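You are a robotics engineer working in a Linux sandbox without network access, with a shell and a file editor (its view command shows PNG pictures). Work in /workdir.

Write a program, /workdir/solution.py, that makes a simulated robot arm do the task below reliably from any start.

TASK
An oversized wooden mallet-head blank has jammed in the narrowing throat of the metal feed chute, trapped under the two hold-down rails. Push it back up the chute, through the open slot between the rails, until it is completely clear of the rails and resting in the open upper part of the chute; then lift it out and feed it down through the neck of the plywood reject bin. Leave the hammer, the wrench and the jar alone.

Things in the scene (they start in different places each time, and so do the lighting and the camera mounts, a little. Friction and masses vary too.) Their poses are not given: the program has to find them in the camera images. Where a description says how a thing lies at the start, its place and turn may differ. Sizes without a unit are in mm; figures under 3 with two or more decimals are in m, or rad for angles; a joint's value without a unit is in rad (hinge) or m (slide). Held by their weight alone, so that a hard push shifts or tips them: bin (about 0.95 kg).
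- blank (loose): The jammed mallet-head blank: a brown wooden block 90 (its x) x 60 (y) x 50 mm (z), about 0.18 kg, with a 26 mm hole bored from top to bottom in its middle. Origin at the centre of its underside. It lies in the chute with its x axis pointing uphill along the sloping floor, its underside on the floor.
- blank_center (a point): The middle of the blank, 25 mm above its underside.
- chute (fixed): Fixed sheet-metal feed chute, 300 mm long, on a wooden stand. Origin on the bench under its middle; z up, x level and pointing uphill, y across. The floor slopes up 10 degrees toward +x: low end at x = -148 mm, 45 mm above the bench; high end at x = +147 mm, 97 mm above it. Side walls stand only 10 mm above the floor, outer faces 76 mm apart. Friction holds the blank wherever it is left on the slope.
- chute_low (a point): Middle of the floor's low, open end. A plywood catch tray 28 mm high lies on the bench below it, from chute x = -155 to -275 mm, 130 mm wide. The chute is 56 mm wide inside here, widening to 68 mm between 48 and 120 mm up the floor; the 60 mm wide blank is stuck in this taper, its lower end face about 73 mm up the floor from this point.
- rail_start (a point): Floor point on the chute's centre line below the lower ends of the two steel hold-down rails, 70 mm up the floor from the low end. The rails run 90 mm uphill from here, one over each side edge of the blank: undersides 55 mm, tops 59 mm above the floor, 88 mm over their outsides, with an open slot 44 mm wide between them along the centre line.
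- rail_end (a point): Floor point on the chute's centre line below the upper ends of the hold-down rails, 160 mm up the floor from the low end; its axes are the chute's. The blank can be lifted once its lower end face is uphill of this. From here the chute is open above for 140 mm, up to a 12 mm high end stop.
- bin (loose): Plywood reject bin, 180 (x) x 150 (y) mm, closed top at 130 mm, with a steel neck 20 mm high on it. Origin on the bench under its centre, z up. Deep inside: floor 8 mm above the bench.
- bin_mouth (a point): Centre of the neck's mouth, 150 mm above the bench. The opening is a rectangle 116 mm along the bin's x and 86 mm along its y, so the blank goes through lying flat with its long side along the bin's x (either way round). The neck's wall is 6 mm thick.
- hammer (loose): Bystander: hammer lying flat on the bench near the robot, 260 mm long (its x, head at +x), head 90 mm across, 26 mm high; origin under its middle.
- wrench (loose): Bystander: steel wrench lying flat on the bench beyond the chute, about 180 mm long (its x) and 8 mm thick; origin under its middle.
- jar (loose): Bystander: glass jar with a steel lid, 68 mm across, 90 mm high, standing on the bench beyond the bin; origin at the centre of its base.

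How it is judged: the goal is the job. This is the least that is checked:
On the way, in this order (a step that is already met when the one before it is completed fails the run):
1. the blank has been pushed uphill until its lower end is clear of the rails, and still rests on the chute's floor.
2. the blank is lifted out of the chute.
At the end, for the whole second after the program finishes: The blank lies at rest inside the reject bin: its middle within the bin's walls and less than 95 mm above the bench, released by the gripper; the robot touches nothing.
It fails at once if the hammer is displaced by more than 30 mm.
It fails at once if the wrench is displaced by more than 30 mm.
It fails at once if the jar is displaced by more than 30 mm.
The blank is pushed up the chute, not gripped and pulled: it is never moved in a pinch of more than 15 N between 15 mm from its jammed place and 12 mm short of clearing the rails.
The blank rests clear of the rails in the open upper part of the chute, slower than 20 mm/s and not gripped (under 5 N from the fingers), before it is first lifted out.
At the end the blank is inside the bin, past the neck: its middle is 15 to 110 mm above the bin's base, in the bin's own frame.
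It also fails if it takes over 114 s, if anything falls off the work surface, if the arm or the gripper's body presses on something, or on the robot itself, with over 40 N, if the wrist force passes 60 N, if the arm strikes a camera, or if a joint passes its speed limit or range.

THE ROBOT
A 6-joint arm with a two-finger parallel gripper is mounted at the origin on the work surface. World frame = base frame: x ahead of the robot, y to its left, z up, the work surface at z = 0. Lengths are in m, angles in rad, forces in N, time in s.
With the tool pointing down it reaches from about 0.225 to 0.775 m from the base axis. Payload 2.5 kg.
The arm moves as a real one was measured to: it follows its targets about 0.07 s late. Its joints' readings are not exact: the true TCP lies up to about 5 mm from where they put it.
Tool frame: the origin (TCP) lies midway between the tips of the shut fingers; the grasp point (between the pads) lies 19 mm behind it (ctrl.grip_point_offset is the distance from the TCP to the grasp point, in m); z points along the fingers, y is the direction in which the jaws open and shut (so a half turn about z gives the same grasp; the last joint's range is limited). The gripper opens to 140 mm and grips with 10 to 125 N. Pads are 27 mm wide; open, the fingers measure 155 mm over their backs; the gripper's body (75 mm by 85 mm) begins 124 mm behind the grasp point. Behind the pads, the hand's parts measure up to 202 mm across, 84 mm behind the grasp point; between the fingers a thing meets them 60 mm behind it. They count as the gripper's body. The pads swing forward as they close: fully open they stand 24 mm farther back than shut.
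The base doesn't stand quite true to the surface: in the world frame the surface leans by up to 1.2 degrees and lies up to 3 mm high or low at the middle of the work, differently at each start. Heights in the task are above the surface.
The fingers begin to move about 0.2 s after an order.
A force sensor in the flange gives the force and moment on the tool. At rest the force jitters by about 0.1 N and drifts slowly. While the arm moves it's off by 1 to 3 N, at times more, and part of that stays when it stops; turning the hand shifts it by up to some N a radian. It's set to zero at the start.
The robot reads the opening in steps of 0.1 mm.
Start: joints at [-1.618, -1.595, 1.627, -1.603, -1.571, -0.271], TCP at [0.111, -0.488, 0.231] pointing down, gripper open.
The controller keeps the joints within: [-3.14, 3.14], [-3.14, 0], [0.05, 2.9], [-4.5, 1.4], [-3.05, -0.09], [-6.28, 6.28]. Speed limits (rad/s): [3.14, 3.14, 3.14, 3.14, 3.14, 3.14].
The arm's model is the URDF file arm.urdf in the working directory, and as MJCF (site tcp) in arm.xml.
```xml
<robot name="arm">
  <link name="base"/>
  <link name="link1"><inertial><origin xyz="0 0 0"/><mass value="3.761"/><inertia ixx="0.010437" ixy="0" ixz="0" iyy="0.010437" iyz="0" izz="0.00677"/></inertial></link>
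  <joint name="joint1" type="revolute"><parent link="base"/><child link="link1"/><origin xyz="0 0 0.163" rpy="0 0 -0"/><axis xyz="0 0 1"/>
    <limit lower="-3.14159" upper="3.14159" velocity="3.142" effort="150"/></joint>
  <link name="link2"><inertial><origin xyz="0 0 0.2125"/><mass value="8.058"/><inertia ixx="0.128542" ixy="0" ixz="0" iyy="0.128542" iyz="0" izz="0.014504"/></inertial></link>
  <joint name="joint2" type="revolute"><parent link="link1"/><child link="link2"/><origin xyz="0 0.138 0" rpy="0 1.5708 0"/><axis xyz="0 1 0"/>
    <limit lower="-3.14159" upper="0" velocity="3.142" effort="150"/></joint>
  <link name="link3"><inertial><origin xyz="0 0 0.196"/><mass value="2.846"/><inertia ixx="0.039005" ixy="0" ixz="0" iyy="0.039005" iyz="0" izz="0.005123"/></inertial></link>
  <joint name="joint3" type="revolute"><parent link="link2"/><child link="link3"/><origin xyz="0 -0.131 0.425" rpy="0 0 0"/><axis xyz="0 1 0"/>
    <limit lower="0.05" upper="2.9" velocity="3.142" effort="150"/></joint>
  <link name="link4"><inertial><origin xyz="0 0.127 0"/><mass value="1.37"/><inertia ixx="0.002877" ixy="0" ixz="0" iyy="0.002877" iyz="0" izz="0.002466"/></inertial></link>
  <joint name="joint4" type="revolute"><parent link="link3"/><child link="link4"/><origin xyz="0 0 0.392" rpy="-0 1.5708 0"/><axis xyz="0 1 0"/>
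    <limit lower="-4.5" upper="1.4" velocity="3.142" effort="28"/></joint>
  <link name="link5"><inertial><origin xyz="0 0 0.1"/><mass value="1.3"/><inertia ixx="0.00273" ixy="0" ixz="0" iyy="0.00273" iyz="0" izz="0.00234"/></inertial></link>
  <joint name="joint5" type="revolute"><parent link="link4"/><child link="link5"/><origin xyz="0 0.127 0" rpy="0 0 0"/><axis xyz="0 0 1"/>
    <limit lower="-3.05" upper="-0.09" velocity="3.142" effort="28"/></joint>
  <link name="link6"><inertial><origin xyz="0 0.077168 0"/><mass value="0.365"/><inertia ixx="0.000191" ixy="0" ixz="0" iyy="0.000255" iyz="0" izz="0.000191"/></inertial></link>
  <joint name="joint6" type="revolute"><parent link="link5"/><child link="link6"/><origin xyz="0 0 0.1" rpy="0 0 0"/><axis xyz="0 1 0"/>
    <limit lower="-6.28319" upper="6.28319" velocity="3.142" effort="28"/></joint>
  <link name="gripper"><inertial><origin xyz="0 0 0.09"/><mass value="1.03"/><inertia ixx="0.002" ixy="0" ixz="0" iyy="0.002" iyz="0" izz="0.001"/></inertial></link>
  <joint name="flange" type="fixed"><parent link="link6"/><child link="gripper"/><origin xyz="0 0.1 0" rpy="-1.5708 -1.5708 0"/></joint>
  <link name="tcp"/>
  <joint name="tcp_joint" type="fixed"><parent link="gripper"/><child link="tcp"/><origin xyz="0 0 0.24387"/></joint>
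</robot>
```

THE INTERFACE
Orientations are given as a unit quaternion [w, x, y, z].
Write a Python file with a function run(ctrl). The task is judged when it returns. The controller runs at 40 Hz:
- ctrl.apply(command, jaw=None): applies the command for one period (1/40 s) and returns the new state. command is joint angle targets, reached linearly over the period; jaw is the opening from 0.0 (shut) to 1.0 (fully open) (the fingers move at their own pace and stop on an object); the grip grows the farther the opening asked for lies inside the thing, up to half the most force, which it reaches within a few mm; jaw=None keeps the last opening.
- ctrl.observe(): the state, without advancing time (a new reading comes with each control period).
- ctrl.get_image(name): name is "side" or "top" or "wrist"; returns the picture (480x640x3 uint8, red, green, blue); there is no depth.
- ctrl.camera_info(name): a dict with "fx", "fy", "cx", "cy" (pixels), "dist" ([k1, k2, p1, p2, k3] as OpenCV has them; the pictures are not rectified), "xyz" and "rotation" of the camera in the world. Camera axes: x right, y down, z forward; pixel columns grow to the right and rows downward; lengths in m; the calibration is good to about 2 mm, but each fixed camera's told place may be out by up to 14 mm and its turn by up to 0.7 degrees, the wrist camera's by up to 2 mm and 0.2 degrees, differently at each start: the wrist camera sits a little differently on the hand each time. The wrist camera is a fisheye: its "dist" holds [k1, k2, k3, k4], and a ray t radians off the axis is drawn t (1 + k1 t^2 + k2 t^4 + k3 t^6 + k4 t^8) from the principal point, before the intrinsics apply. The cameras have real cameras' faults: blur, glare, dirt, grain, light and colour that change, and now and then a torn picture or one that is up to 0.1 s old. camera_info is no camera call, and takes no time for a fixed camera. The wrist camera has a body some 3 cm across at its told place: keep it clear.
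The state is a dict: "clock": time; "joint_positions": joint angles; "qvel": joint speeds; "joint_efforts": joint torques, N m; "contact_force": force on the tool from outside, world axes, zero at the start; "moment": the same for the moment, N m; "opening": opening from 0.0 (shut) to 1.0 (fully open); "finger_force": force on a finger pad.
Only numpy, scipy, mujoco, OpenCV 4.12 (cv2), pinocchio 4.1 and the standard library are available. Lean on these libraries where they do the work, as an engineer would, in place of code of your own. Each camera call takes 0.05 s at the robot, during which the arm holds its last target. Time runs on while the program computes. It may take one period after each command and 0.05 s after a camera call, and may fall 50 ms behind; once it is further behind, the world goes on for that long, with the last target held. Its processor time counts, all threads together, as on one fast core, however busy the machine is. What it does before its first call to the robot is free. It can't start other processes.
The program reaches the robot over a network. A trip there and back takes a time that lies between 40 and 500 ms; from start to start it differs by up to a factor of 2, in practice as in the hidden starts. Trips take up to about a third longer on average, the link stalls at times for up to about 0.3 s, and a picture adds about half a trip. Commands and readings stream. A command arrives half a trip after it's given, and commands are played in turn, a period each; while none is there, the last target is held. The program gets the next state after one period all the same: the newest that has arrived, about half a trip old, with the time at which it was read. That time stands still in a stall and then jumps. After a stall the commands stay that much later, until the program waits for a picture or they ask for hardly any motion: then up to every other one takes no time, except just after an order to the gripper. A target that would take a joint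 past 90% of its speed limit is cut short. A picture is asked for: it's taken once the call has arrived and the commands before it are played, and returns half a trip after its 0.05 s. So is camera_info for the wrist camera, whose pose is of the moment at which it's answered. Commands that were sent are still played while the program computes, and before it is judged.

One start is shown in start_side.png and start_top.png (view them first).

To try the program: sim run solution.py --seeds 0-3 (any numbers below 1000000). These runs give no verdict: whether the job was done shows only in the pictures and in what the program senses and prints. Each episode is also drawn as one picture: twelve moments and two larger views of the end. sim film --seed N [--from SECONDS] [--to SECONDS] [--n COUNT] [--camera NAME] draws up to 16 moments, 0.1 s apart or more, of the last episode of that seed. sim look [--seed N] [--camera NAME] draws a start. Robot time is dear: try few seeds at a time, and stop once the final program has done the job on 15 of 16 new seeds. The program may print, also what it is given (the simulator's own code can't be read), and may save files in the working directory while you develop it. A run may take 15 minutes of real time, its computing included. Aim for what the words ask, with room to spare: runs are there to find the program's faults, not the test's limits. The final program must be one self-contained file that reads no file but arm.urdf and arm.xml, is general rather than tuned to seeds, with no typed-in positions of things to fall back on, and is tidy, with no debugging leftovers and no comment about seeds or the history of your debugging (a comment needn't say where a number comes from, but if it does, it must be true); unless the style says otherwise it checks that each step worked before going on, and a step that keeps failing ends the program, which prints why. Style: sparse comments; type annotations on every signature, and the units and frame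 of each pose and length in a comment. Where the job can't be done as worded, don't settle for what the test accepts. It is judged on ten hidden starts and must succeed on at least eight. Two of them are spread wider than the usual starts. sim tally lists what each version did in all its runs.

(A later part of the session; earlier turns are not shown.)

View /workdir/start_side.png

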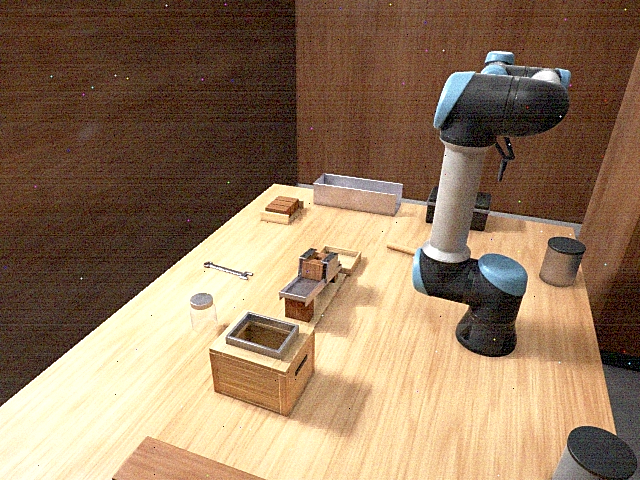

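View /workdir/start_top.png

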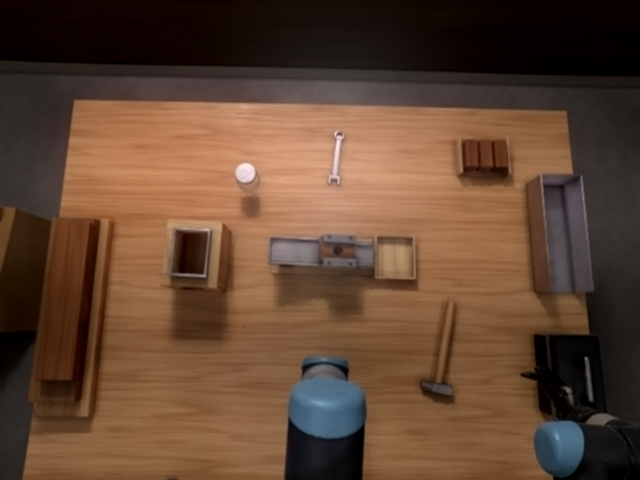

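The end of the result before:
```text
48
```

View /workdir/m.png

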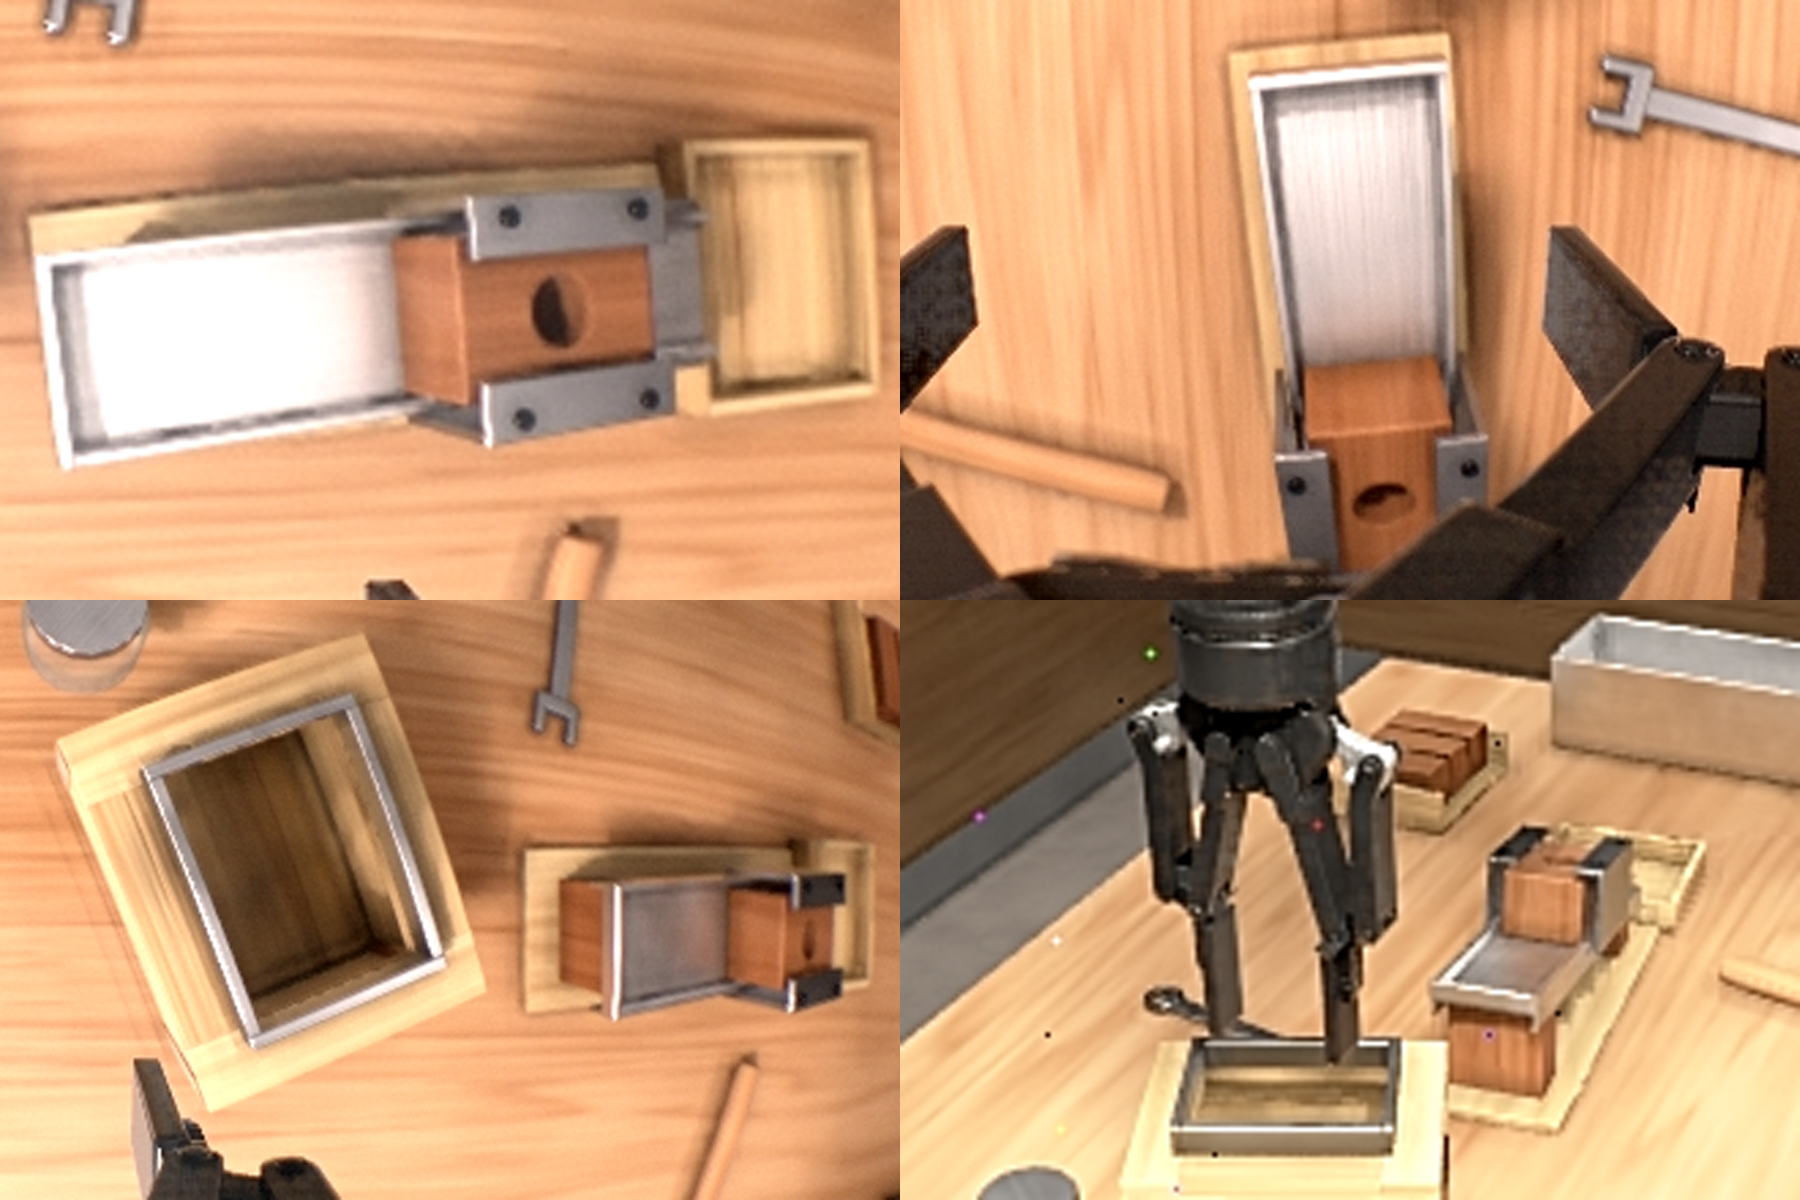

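```bash
cd /workdir; cat > vis.py <<'EOF'
from __future__ import annotations

from dataclasses import dataclass
from typing import Any, Callable

import cv2
import mujoco
import numpy as np
from scipy.optimize import least_squares
from scipy.spatial.transform import Rotation

Array = np.ndarray  # a pose is a 4x4 Array, its translation in m


class StepFailed(Exception):
    """A step of the job did not work; the message says why."""


def pose(xyz: Any = (0, 0, 0), rotvec: Any = (0, 0, 0)) -> Array:
    """Pose from a translation (m) and a rotation vector (rad), both in the parent frame."""
    result = np.eye(4)
    result[:3, :3] = Rotation.from_rotvec(rotvec).as_matrix()
    result[:3, 3] = xyz
    return result


def transform(frame: Array, points: Array) -> Array:
    """Points (m) given in `frame`, expressed in its parent."""
    return points @ frame[:3, :3].T + frame[:3, 3]


@dataclass
class View:
    image: Array  # RGB
    matrix: Array  # intrinsics, pixels
    dist: Array
    camera: Array  # camera pose in the world, m

    @staticmethod
    def make(image: Array, info: dict) -> View:
        matrix = np.array([[info["fx"], 0, info["cx"]], [0, info["fy"], info["cy"]], [0, 0, 1]])
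        rotvec = Rotation.from_quat(np.roll(info["rotation"], -1)).as_rotvec()
        return View(image, matrix, np.asarray(info["dist"], float), pose(info["xyz"], rotvec))

    def project(self, points: Array, shift: Any = (0, 0, 0)) -> Array:
        """Pixels of world points (m), with the camera moved by `shift` (m, camera frame)."""
        local = (transform(np.linalg.inv(self.camera), points) - shift).reshape(-1, 1, 3)
        model = cv2.fisheye if len(self.dist) == 4 else cv2
        pixels = model.projectPoints(local, np.zeros(3), np.zeros(3), self.matrix, self.dist)[0]
        return pixels.reshape(*points.shape[:-1], 2)


def sample(image: Array, pixels: Array) -> Array:
    return cv2.remap(image, pixels.astype(np.float32), None, cv2.INTER_LINEAR, borderMode=cv2.BORDER_REPLICATE)


CELL = 0.004  # m, cell of the overhead map
MAP_X = np.arange(0.05, 0.95, CELL)  # m, world: the arm's reach ahead of it, with a margin
MAP_Y = np.arange(-0.8, 0.8, CELL)  # m, world


def box(x: Array, y: Array, x0: float, x1: float, half_width: float) -> Array:
    """Soft mask of a rectangle symmetric about y = 0; all in m, in the object's frame."""
    inside = np.minimum(np.minimum(x - x0, x1 - x), half_width - np.abs(y))
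    return np.clip(inside / CELL + 0.5, 0, 1)


def chute_pattern(x: Array, y: Array) -> list[tuple[int, Array, Array]]:
    steel = np.maximum(box(x, y, -0.148, 0.147, 0.038), box(x, y, -0.089, 0.0, 0.044))
    blank = box(x, y, -0.085, 0.003, 0.022)
    return [(0, steel - blank, box(x, y, -0.18, 0.18, 0.07)), (2, blank, box(x, y, -0.14, 0.14, 0.04))]


def bin_pattern(x: Array, y: Array) -> list[tuple[int, Array, Array]]:
    mouth = box(x, y, -0.058, 0.058, 0.043)
    lid = box(x, y, -0.088, 0.088, 0.073)
    return [(0, box(x, y, -0.065, 0.065, 0.05) - mouth, lid), (1, -mouth, lid)]


def search_overhead(view: View, pattern: Callable, height: float, turn: float) -> list:
    grid = np.stack(np.broadcast_arrays(MAP_X[:, None], MAP_Y[None, :], height), -1)
    coarse = view.project(grid[::5, ::5]).astype(np.float32)
    rows, cols = np.indices(grid.shape[:2]) / 5
    pixels = cv2.remap(coarse, cols.astype(np.float32), rows.astype(np.float32), cv2.INTER_LINEAR, borderMode=cv2.BORDER_REPLICATE)
    rgb = np.log(sample(cv2.GaussianBlur(view.image.astype(np.float32), (0, 0), 0.6), pixels) + 12)
    maps = [rgb[..., 2] - (rgb[..., 0]+rgb[...,1])/2, rgb.mean(-1), rgb[..., 0] - rgb[..., 1]]
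    u, v = (np.indices((99, 99)) - 49) * CELL
    yaws = np.arange(0, turn, np.radians(6))
    scores = np.zeros((len(yaws), *grid.shape[:2]), np.float32)
    for score, yaw in zip(scores, yaws):
        c, s = np.cos(yaw), np.sin(yaw)
        parts = pattern(c * u + s * v, c * v - s * u)
        for channel, wanted, weight in parts:
            weight = weight / weight.sum()
            wanted = wanted - (wanted * weight).sum()
            kernel = wanted * weight / np.sqrt((wanted**2 * weight).sum())
            m = maps[channel]
            variance = cv2.filter2D(m * m, -1, weight) - cv2.filter2D(m, -1, weight) ** 2
            score += cv2.filter2D(m, -1, kernel) / np.sqrt(np.maximum(variance, 0) + 0.04**2) / len(parts)
    best = scores.max(0)
    radius = np.hypot(grid[..., 0], grid[..., 1])
    best[(radius < 0.25) | (radius > 0.8)] = -1
    found = []
    for _ in range(3):
        i, j = np.unravel_index(best.argmax(), best.shape)
        found.append((best[i,j],pose((MAP_X[i], MAP_Y[j], 0), (0, 0, yaws[scores[:, i, j].argmax()]))))
        best[np.hypot(grid[..., 0] - MAP_X[i], grid[..., 1] - MAP_Y[j]) < 0.08] = -1
    return found
EOF
cat > t1.py <<'EOF'
from vis import *
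import pickle,glob,time
cv2.setNumThreads(1)
d=pickle.load(open(sorted(glob.glob('data/p*.pkl'))[0],'rb'))
ims=[]
for s in range(48):
    im=cv2.imread(f'tops/{s}.png');v=View.make(im[...,::-1].copy(),d[0][2])
    t=time.time();o=[s]
    for pat,h,turn,(a,b) in((chute_pattern,.105,2*np.pi,(.15,.04)),(bin_pattern,.15,np.pi,(.064,.049))):
        f=search_overhead(v,pat,h,turn);T=f[0][1]
        o+=[[round(float(x[0]),2) for x in f[:2]],T[:2,3].round(2),round(np.degrees(np.arctan2(T[1,0],T[0,0])))]
        px=v.project(transform(T,np.array([[a,b,h],[a,-b,h],[-a,-b,h],[-a,b,h]])))
        cv2.polylines(im,[px.astype(np.int32)],True,(0,255,0))
    print(*o,round(time.time()-t,1));ims.append(im[120:340,150:500])
cv2.imwrite('m.png',np.vstack([np.hstack(ims[i:i+6]) for i in range(0,48,6)]))
EOF
python t1.py
```

View /workdir/m.png

```text
0 [0.78, 0.58] [ 0.54 -0.16] 96 [0.62, 0.39] [0.57 0.19] 24 1.8
1 [0.86, 0.68] [0.45 0.04] 114 [0.64, 0.33] [0.47 0.35] 12 1.8
2 [0.79, 0.64] [ 0.53 -0.02] 102 [0.67, 0.4] [0.52 0.29] 150 1.8
3 [0.76, 0.61] [ 0.58 -0.18] 96 [0.64, 0.39] [0.58 0.34] 0 1.7
4 [0.79, 0.62] [ 0.53 -0.18] 78 [0.58, 0.36] [0.53 0.38] 6 1.7
5 [0.77, 0.5] [ 0.63 -0.2 ] 84 [0.7, 0.42] [0.43 0.23] 168 1.6
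6 [0.77, 0.62] [ 0.53 -0.11] 90 [0.67, 0.34] [0.47 0.34] 24 1.7
7 [0.78, 0.55] [ 0.55 -0.11] 78 [0.66, 0.41] [0.42 0.18] 162 1.7
8 [0.79, 0.6] [ 0.55 -0.09] 102 [0.55, 0.36] [0.5  0.34] 168 1.7
9 [0.77, 0.59] [ 0.57 -0.17] 96 [0.61, 0.42] [0.55 0.16] 150 1.7
10 [0.76, 0.58] [ 0.6  -0.08] 90 [0.61, 0.35] [0.53 0.23] 162 1.7
11 [0.73, 0.54] [ 0.49 -0.2 ] 96 [0.66, 0.38] [0.51 0.16] 162 1.7
12 [0.75, 0.63] [ 0.57 -0.03] 84 [0.62, 0.42] [0.46 0.26] 24 1.7
13 [0.79, 0.56] [ 0.6  -0.04] 84 [0.74, 0.45] [0.58 0.28] 18 1.6
14 [0.8, 0.6] [ 0.44 -0.06] 102 [0.65, 0.35] [0.59 0.32] 156 1.6
15 [0.72, 0.51] [ 0.6  -0.19] 78 [0.65, 0.4] [0.43 0.21] 24 1.6
16 [0.78, 0.6] [ 0.43 -0.09] 84 [0.65, 0.42] [0.51 0.18] 6 1.6
17 [0.75, 0.55] [ 0.58 -0.22] 84 [0.62, 0.41] [0.56 0.23] 6 1.7
18 [0.8, 0.66] [ 0.51 -0.18] 96 [0.61, 0.32] [0.58 0.38] 162 1.7
19 [0.8, 0.57] [ 0.45 -0.17] 96 [0.62, 0.42] [0.39 0.18] 24 1.7
20 [0.81, 0.65] [ 0.51 -0.18] 96 [0.6, 0.39] [0.53 0.31] 174 1.7
21 [0.79, 0.65] [ 0.54 -0.01] 78 [0.65, 0.41] [0.61 0.28] 162 1.6
22 [0.78, 0.61] [ 0.63 -0.15] 96 [0.67, 0.38] [0.43 0.17] 156 1.6
23 [0.71, 0.45] [ 0.57 -0.08] 66 [0.63, 0.35] [0.66 0.26] 162 1.6
24 [0.8, 0.66] [ 0.53 -0.14] 96 [0.65, 0.42] [0.51 0.24] 0 1.5
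25 [0.78, 0.6] [ 0.49 -0.2 ] 90 [0.66, 0.38] [0.51 0.28] 24 1.6
26 [0.84, 0.59] [ 0.48 -0.18] 96 [0.58, 0.34] [0.39 0.25] 174 1.6
27 [0.79, 0.64] [ 0.46 -0.17] 84 [0.69, 0.39] [0.58 0.17] 162 1.6
28 [0.77, 0.54] [ 0.64 -0.05] 108 [0.66, 0.35] [0.43 0.21] 0 1.6
29 [0.73, 0.56] [ 0.65 -0.  ] 84 [0.66, 0.37] [0.47 0.24] 174 1.6
30 [0.79, 0.68] [ 0.47 -0.2 ] 96 [0.64, 0.42] [0.45 0.24] 12 1.6
31 [0.77, 0.55] [ 0.59 -0.15] 84 [0.63, 0.35] [0.59 0.18] 24 1.6
32 [0.83, 0.62] [ 0.44 -0.19] 84 [0.64, 0.38] [0.56 0.13] 6 1.6
33 [0.75, 0.6] [ 0.64 -0.06] 84 [0.59, 0.38] [0.42 0.27] 156 1.7
34 [0.72, 0.54] [ 0.47 -0.22] 90 [0.62, 0.37] [0.49 0.3 ] 6 1.7
35 [0.8, 0.58] [ 0.57 -0.22] 108 [0.59, 0.33] [0.48 0.19] 162 1.6
36 [0.79, 0.66] [ 0.44 -0.22] 84 [0.71, 0.39] [0.53 0.2 ] 174 1.6
37 [0.79, 0.6] [ 0.51 -0.15] 102 [0.64, 0.41] [0.51 0.26] 12 1.6
38 [0.78, 0.64] [ 0.5  -0.18] 96 [0.65, 0.39] [0.42 0.18] 156 1.6
39 [0.43, 0.41] [ 0.44 -0.1 ] -114 [0.64, 0.39] [0.51 0.21] 6 1.6
40 [0.79, 0.59] [ 0.65 -0.06] 108 [0.7, 0.44] [0.39 0.2 ] 6 1.6
41 [0.75, 0.45] [0.5 0. ] 108 [0.63, 0.39] [0.51 0.4 ] 24 1.6
42 [0.73, 0.48] [ 0.59 -0.06] 96 [0.65, 0.35] [0.39 0.24] 24 1.7
43 [0.79, 0.66] [ 0.47 -0.21] 102 [0.62, 0.4] [0.49 0.16] 24 1.6
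44 [0.78, 0.6] [ 0.58 -0.21] 108 [0.75, 0.36] [0.58 0.26] 174 1.6
45 [0.86, 0.63] [ 0.47 -0.06] 102 [0.62, 0.33] [0.53 0.32] 18 1.6
46 [0.79, 0.59] [ 0.46 -0.1 ] 96 [0.58, 0.37] [0.57 0.32] 0 1.6
47 [0.76, 0.6] [ 0.62 -0.05] 78 [0.67, 0.36] [0.43 0.23] 18 1.6
```

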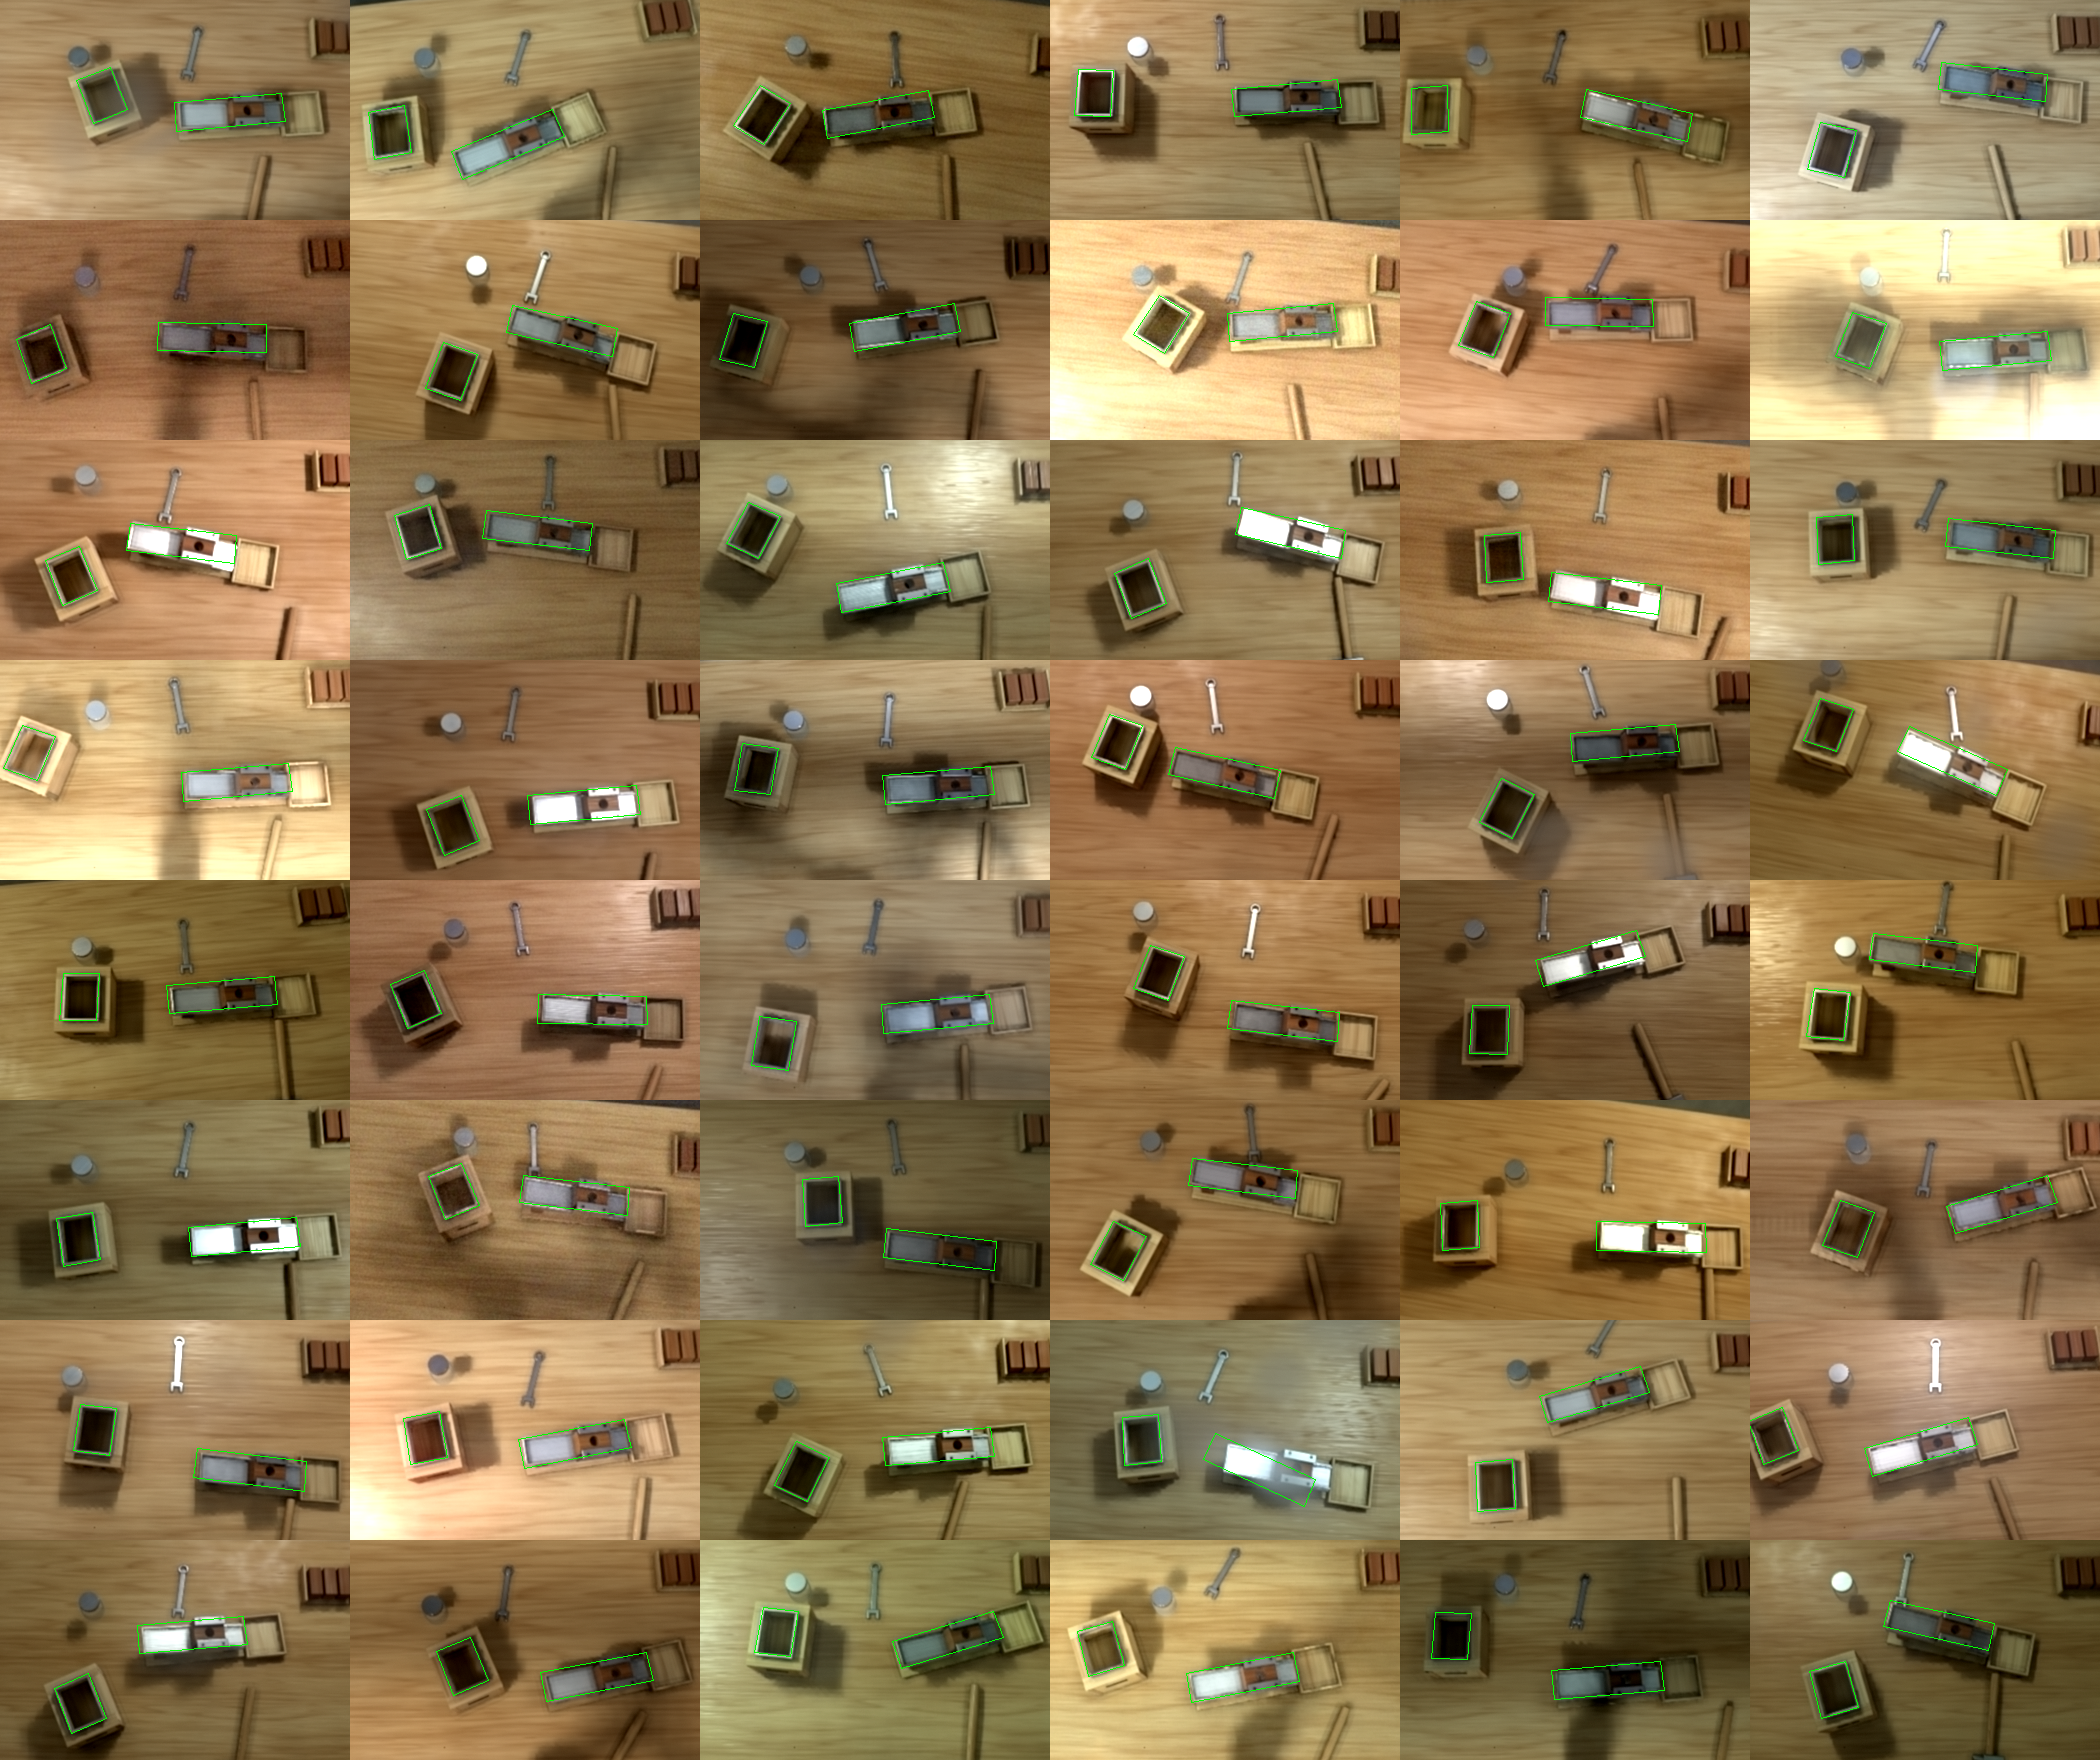

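```bash
cd /workdir; cat > p1.py <<'EOF'
"""Free the jammed blank from the feed chute and feed it into the reject bin.

Lengths are in m, angles in rad, forces in N, times in s. A pose is a 4x4 matrix.
Frames: world (the robot's base); tool (origin at the TCP, z along the fingers, y the jaws' travel);
floor (origin at the middle of the chute floor's low end, x up the slope, z normal to the floor);
blank (origin at the centre of its underside); bin and chute (origins on the bench, z up).
"""
from __future__ import annotations

from dataclasses import dataclass
from pathlib import Path
from typing import Any, Callable

import cv2
import mujoco
import numpy as np
from scipy.optimize import least_squares
from scipy.spatial.transform import Rotation

Array = np.ndarray


class StepFailed(Exception):
    """A step of the job did not work; the message says why."""


def pose(xyz: Any = (0, 0, 0), rotvec: Any = (0, 0, 0)) -> Array:
    """Pose from a translation (m) and a rotation vector (rad), both in the parent frame."""
    result = np.eye(4)
    result[:3, :3] = Rotation.from_rotvec(rotvec).as_matrix()
    result[:3, 3] = xyz
    return result


def transform(frame: Array, points: Array) -> Array:
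    """Points (m) given in `frame`, expressed in its parent frame."""
    return points @ frame[:3, :3].T + frame[:3, 3]


def yaw_of(frame: Array) -> float:
    return float(np.arctan2(frame[1, 0], frame[0, 0]))


RATE = 40  # control periods per s
STROKE = 0.140  # m, the jaws fully open
DOWN = pose(rotvec=(np.pi, 0, 0))  # tool pointing down a frame's z axis, x axes alike
HALF_TURN = pose(rotvec=(0, 0, np.pi))
FLOOR = pose((-0.148, 0, 0.045), (0, -np.radians(10), 0))  # floor frame in the chute frame, m


@dataclass
class View:
    image: Array  # RGB, float
    matrix: Array  # intrinsics, pixels
    dist: Array
    camera: Array  # camera pose in the world, m

    @staticmethod
    def make(image: Array, info: dict) -> View:
        matrix = np.array([[info["fx"], 0, info["cx"]], [0, info["fy"], info["cy"]], [0, 0, 1]])
        rotvec = Rotation.from_quat(np.roll(info["rotation"], -1)).as_rotvec()
        return View(image.astype(np.float32), matrix, np.asarray(info["dist"], float), pose(info["xyz"], rotvec))

    def project(self, points: Array, shift: Any = (0, 0, 0)) -> Array:
        """Pixels of world points (m), with the camera moved by `shift` (m, camera frame)."""
        local = (transform(np.linalg.inv(self.camera), points) - shift).reshape(-1, 1, 3)
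        lens = cv2.fisheye if len(self.dist) == 4 else cv2
        pixels = lens.projectPoints(local, np.zeros(3), np.zeros(3), self.matrix, self.dist)[0]
        return pixels.reshape(*points.shape[:-1], 2)


def sample(image: Array, pixels: Array) -> Array:
    return cv2.remap(image, pixels.astype(np.float32), None, cv2.INTER_LINEAR, borderMode=cv2.BORDER_REPLICATE)


def colour_maps(rgb: Array) -> list[Array]:
    """Steeliness (blue against yellow), brightness and redness, on a log scale."""
    red, green, blue = np.moveaxis(np.log(rgb + 12), -1, 0)
    return [blue - (red + green) / 2, (red + green + blue) / 3, red - green]


STEEL, BRIGHT, RED = range(3)
CELL = 0.004  # m, cell of the map in which things are searched for
Pattern = list[tuple[int, Array, Array]]  # colour map, the look expected in it, where that counts


def box(x: Array, y: Array, x0: float, x1: float, half_width: float) -> Array:
    """Soft mask of a rectangle symmetric about y = 0; all in m, in the thing's frame."""
    inside = np.minimum(np.minimum(x - x0, x1 - x), half_width - np.abs(y))
    return np.clip(inside / CELL + 0.5, 0, 1)


def chute_pattern(x: Array, y: Array) -> Pattern:
    """The chute with the jammed blank from above; x and y in m, chute frame."""
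    metal = np.maximum(box(x, y, -0.148, 0.147, 0.038), box(x, y, -0.089, 0.0, 0.044))
    blank = box(x, y, -0.085, 0.003, 0.022)
    return [(STEEL, metal - blank, box(x, y, -0.18, 0.18, 0.07)), (RED, blank, box(x, y, -0.14, 0.14, 0.04))]


def bin_pattern(x: Array, y: Array) -> Pattern:
    """The bin's steel neck round its dark mouth from above; x and y in m, bin frame."""
    mouth = box(x, y, -0.058, 0.058, 0.043)
    lid = box(x, y, -0.088, 0.088, 0.073)
    return [(STEEL, box(x, y, -0.065, 0.065, 0.05) - mouth, lid), (BRIGHT, -mouth, lid)]


def search(view: View, pattern: Callable[[Array, Array], Pattern], height: float,
           centre: Any, half_size: Any) -> list[tuple[float, Array]]:
    """The three best matches of a pattern lying at `height` (m, world), as (correlation, world pose in m).

    `centre` and `half_size` (m, world x and y) give the area searched.
    """
    half_kernel = 49
    xs, ys = (np.arange(c - h - half_kernel * CELL, c + h + half_kernel * CELL, CELL)
              for c, h in zip(centre, half_size))
    grid = np.stack(np.broadcast_arrays(xs[:, None], ys[None, :], height), -1)
    maps = colour_maps(sample(cv2.GaussianBlur(view.image, (0, 0), 0.7), view.project(grid)))
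    u, v = (np.indices((2 * half_kernel + 1,) * 2) - half_kernel) * CELL

    def correlate(image: Array, kernel: Array) -> Array:
        return cv2.matchTemplate(image, kernel.astype(np.float32), cv2.TM_CCORR)

    yaws = np.radians(np.arange(0, 360, 6))
    scores = []
    for yaw in yaws:
        parts = []
        for channel, look, weight in pattern(np.cos(yaw) * u + np.sin(yaw) * v, np.cos(yaw) * v - np.sin(yaw) * u):
            weight = weight / weight.sum()
            look = look - (look * weight).sum()
            variance = correlate(maps[channel] ** 2, weight) - correlate(maps[channel], weight) ** 2
            spread = np.sqrt((np.maximum(variance, 0) + 0.04**2) * (look**2 * weight).sum())
            parts.append(correlate(maps[channel], look * weight) / spread)
        scores.append(np.mean(parts, 0))
    best, best_yaw = np.max(scores, 0), yaws[np.argmax(scores, 0)]
    places = grid[half_kernel:-half_kernel, half_kernel:-half_kernel, :2]
    reach = np.linalg.norm(places, axis=-1)
    best[(reach < 0.25) | (reach > 0.8)] = -1
    matches = []
    for _ in range(3):
        cell = np.unravel_index(best.argmax(), best.shape)
        matches.append((float(best[cell]), pose((*places[cell], 0), (0, 0, best_yaw[cell]))))
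        best[np.linalg.norm(places - places[cell], axis=-1) < 0.1] = -1
    return matches

EOF
cat > p3.py <<'EOF'

class Arm:
    def __init__(self, ctrl: Any) -> None:
        self.model = mujoco.MjModel.from_xml_path("arm.xml")
        self.data = mujoco.MjData(self.model)
        self.ctrl = ctrl
        self.state = ctrl.observe()
        self.target = np.array(self.state["joint_positions"])
        camera = View.make(np.zeros(0), ctrl.camera_info("wrist")).camera
        self.mount = np.linalg.inv(self.tool()) @ camera  # wrist camera in the tool frame, m

    def forward(self, joints: Array) -> Array:
        """Tool pose in the world, m."""
        self.data.qpos[:] = joints
        mujoco.mj_kinematics(self.model, self.data)
        result = pose(self.data.site("tcp").xpos)
        result[:3, :3] = self.data.site("tcp").xmat.reshape(3, 3)
        return result

    def tool(self) -> Array:
        """Commanded tool pose in the world, m."""
        return self.forward(self.target)

    def inverse(self, goal: Array, guess: Array) -> Array:
        """Joint angles near `guess` for a tool pose in the world (m)."""
        joints, jacobian = guess.copy(), np.zeros((6, 6))
        for _ in range(100):
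            now = self.forward(joints)
            turn = Rotation.from_matrix(goal[:3, :3] @ now[:3, :3].T).as_rotvec()
            error = np.r_[goal[:3, 3] - now[:3, 3], turn]
            if np.abs(error).max() < 1e-5:
                low, high = self.model.jnt_range.T
                if np.all((joints > low + 0.02) & (joints < high - 0.02)):
                    return joints
                break
            mujoco.mj_comPos(self.model, self.data)
            mujoco.mj_jacSite(self.model, self.data, jacobian[:3], jacobian[3:], self.data.site("tcp").id)
            step = np.linalg.lstsq(jacobian, error, rcond=None)[0]
            joints += step * min(1, 0.3 / np.abs(step).max())
        raise StepFailed(f"the arm cannot reach {goal[:3, 3].round(3)}")

    def command(self, joints: Array, jaw: float | None = None) -> None:
        self.target = joints
        self.state = self.ctrl.apply(joints, jaw)

    def hold(self, seconds: float) -> None:
        for _ in range(round(seconds * RATE)):
            self.command(self.target)

    def travel(self, goal: Array, gap: float | None = None) -> None:
        """Free move in joint space to a tool pose in the world (m), setting the jaws to `gap` (m) on the way."""
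        start, now = self.target, self.tool()
        guess = start.copy()
        guess[0] += np.arctan2(goal[1, 3], goal[0, 3]) - np.arctan2(now[1, 3], now[0, 3])
        guess[5] += yaw_of(self.forward(guess)) - yaw_of(goal)
        guess[5] = min(guess[5] + 2 * np.pi * np.arange(-2, 3),
                       key=lambda angle: abs(angle - start[5]) + 0.3 * abs(angle) + 10 * (abs(angle) > 5))
        end = self.inverse(goal, guess)
        seconds = 0.7 + (np.abs(end - start) / [0.9, 0.7, 0.7, 0.9, 0.9, 1.5]).max()
        for part in smooth_steps(seconds):
            self.command(start + part * (end - start), None if gap is None else gap / STROKE)

    def look(self, name: str = "wrist") -> View:
        self.hold(0.35)
        images = [self.ctrl.get_image(name) for _ in range(2)]
        view = View.make(np.mean(images, 0), self.ctrl.camera_info(name))
        view.raw = images
        return view

    def look_from(self, frame: Array, spot: Any) -> View:
        """Wrist picture with the open hand pointing down `frame` (world, m), the camera at `spot` (m) in it."""
        self.travel(frame @ pose(spot) @ DOWN @ pose(-self.mount[:3, 3]), STROKE)
        return self.look()


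def smooth_steps(seconds: float) -> Array:
    """Minimum-jerk progress from 0 to 1, one value per control period."""
    t = np.linspace(0, 1, round(seconds * RATE) + 1)[1:]
    return t**3 * (10 - 15 * t + 6 * t**2)

EOF
cat > pc.py <<'EOF'
def run(ctrl):
    import pickle,time
    cv2.setNumThreads(1)
    arm=Arm(ctrl);out={};print(arm.mount.round(4))
    top=arm.look('top');out['top']=top.__dict__
    for name,pat,h in(('bin',bin_pattern,.15),('chute',chute_pattern,.105)):
        m=search(top,pat,h,(.5,0),(.3,.6));T=m[0][1]
        a=np.arctan2(T[1,3],T[0,3])
        v=arm.look_from(pose(T[:3,3],(0,0,a)),(0.03,0,.52));out[name+'S']=v.__dict__
        m2=search(v,pat,h,T[:2,3],(.12,.12));print(name,m[0][0],m2[0][0],m2[1][0],T[:2,3],m2[0][1][:2,3],yaw_of(m2[0][1]),arm.state['clock'])
        T=m2[0][1];out[name]=T
        if name=='bin':
            if np.cos(yaw_of(T)-a)<0:T=T@HALF_TURN
            out['binA']=arm.look_from(T@HALF_TURN,(0,0,.41)).__dict__
            out['binB']=arm.look_from(T,(0,0,.41)).__dict__
        else:
            out['chuteA']=arm.look_from(T@HALF_TURN,(0.06,0,.41)).__dict__
            out['chuteB']=arm.look_from(T,(0.03,0,.41)).__dict__
    pickle.dump(out,open(f'data/c{int(time.time()*1000)}.pkl','wb'))
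EOF
cat p1.py p3.py pc.py > collect.py; for s in 39 11 32; do sim run collect.py --seeds $s; done
```

```text
seed 39: ran (35.36 s, 1.54 s of it while the program computed)
  peaks (forces smoothed over 0.04 s; joint_speed as a share of its limit): {'wrist_N': 7.71, 'joint_speed': 0.67}
  printed:
    [[ 1.600e-03 -9.769e-01 -2.137e-01  7.260e-02]
     [ 1.000e+00  1.600e-03  1.000e-04  1.490e-02]
     [ 3.000e-04 -2.137e-01  9.769e-01 -2.238e-01]
     [ 0.000e+00  0.000e+00  0.000e+00  1.000e+00]]
    bin 0.6367326083027006 0.6723485583833441 0.2923269565947883 [0.508 0.208] [0.508 0.212] 0.20943951023931953 5.8833
    chute 0.4270196097195486 0.8366981736205459 0.44550438347252175 [ 0.452 -0.104] [ 0.464 -0.152] 1.4660765716752369 21.4333
seed 39 drawn, picture: /workdir/pics/film_2_39.png
1 run
seed 11: ran (28.02 s, 1.53 s of it while the program computed)
  peaks (forces smoothed over 0.04 s; joint_speed as a share of its limit): {'wrist_N': 7.61, 'joint_speed': 0.68}
  printed:
    [[ 1.600e-03 -9.769e-01 -2.138e-01  7.260e-02]
     [ 1.000e+00  1.600e-03  1.000e-04  1.500e-02]
     [ 3.000e-04 -2.138e-01  9.769e-01 -2.238e-01]
     [ 0.000e+00  0.000e+00  0.000e+00  1.000e+00]]
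    bin 0.5834174403841373 0.6935884417179335 0.2517776318639476 [0.472 0.18 ] [0.492 0.18 ] 2.722713633111154 4.9
    chute 0.6842846525951468 0.8084901049583058 0.42957780251852573 [ 0.448 -0.18 ] [ 0.464 -0.188] 1.6755160819145565 17.35
seed 11 drawn, picture: /workdir/pics/film_3_11.png
1 run
seed 32: ran (34.72 s, 1.64 s of it while the program computed)
  peaks (forces smoothed over 0.04 s; joint_speed as a share of its limit): {'wrist_N': 7.83, 'joint_speed': 0.67}
  printed:
    [[ 1.600e-03 -9.769e-01 -2.137e-01  7.260e-02]
     [ 1.000e+00  1.600e-03  1.000e-04  1.500e-02]
     [ 3.000e-04 -2.137e-01  9.769e-01 -2.238e-01]
     [ 0.000e+00  0.000e+00  0.000e+00  1.000e+00]]
    bin 0.6200841129477984 0.5281949144896219 0.19357274135031616 [0.552 0.176] [0.552 0.156] 0.0 5.675
    chute 0.8340995646479694 0.788968798168127 0.35869322035713713 [ 0.432 -0.136] [ 0.432 -0.16 ] 1.4660765716752369 21.075
seed 32 drawn, picture: /workdir/pics/film_4_32.png
1 run
```

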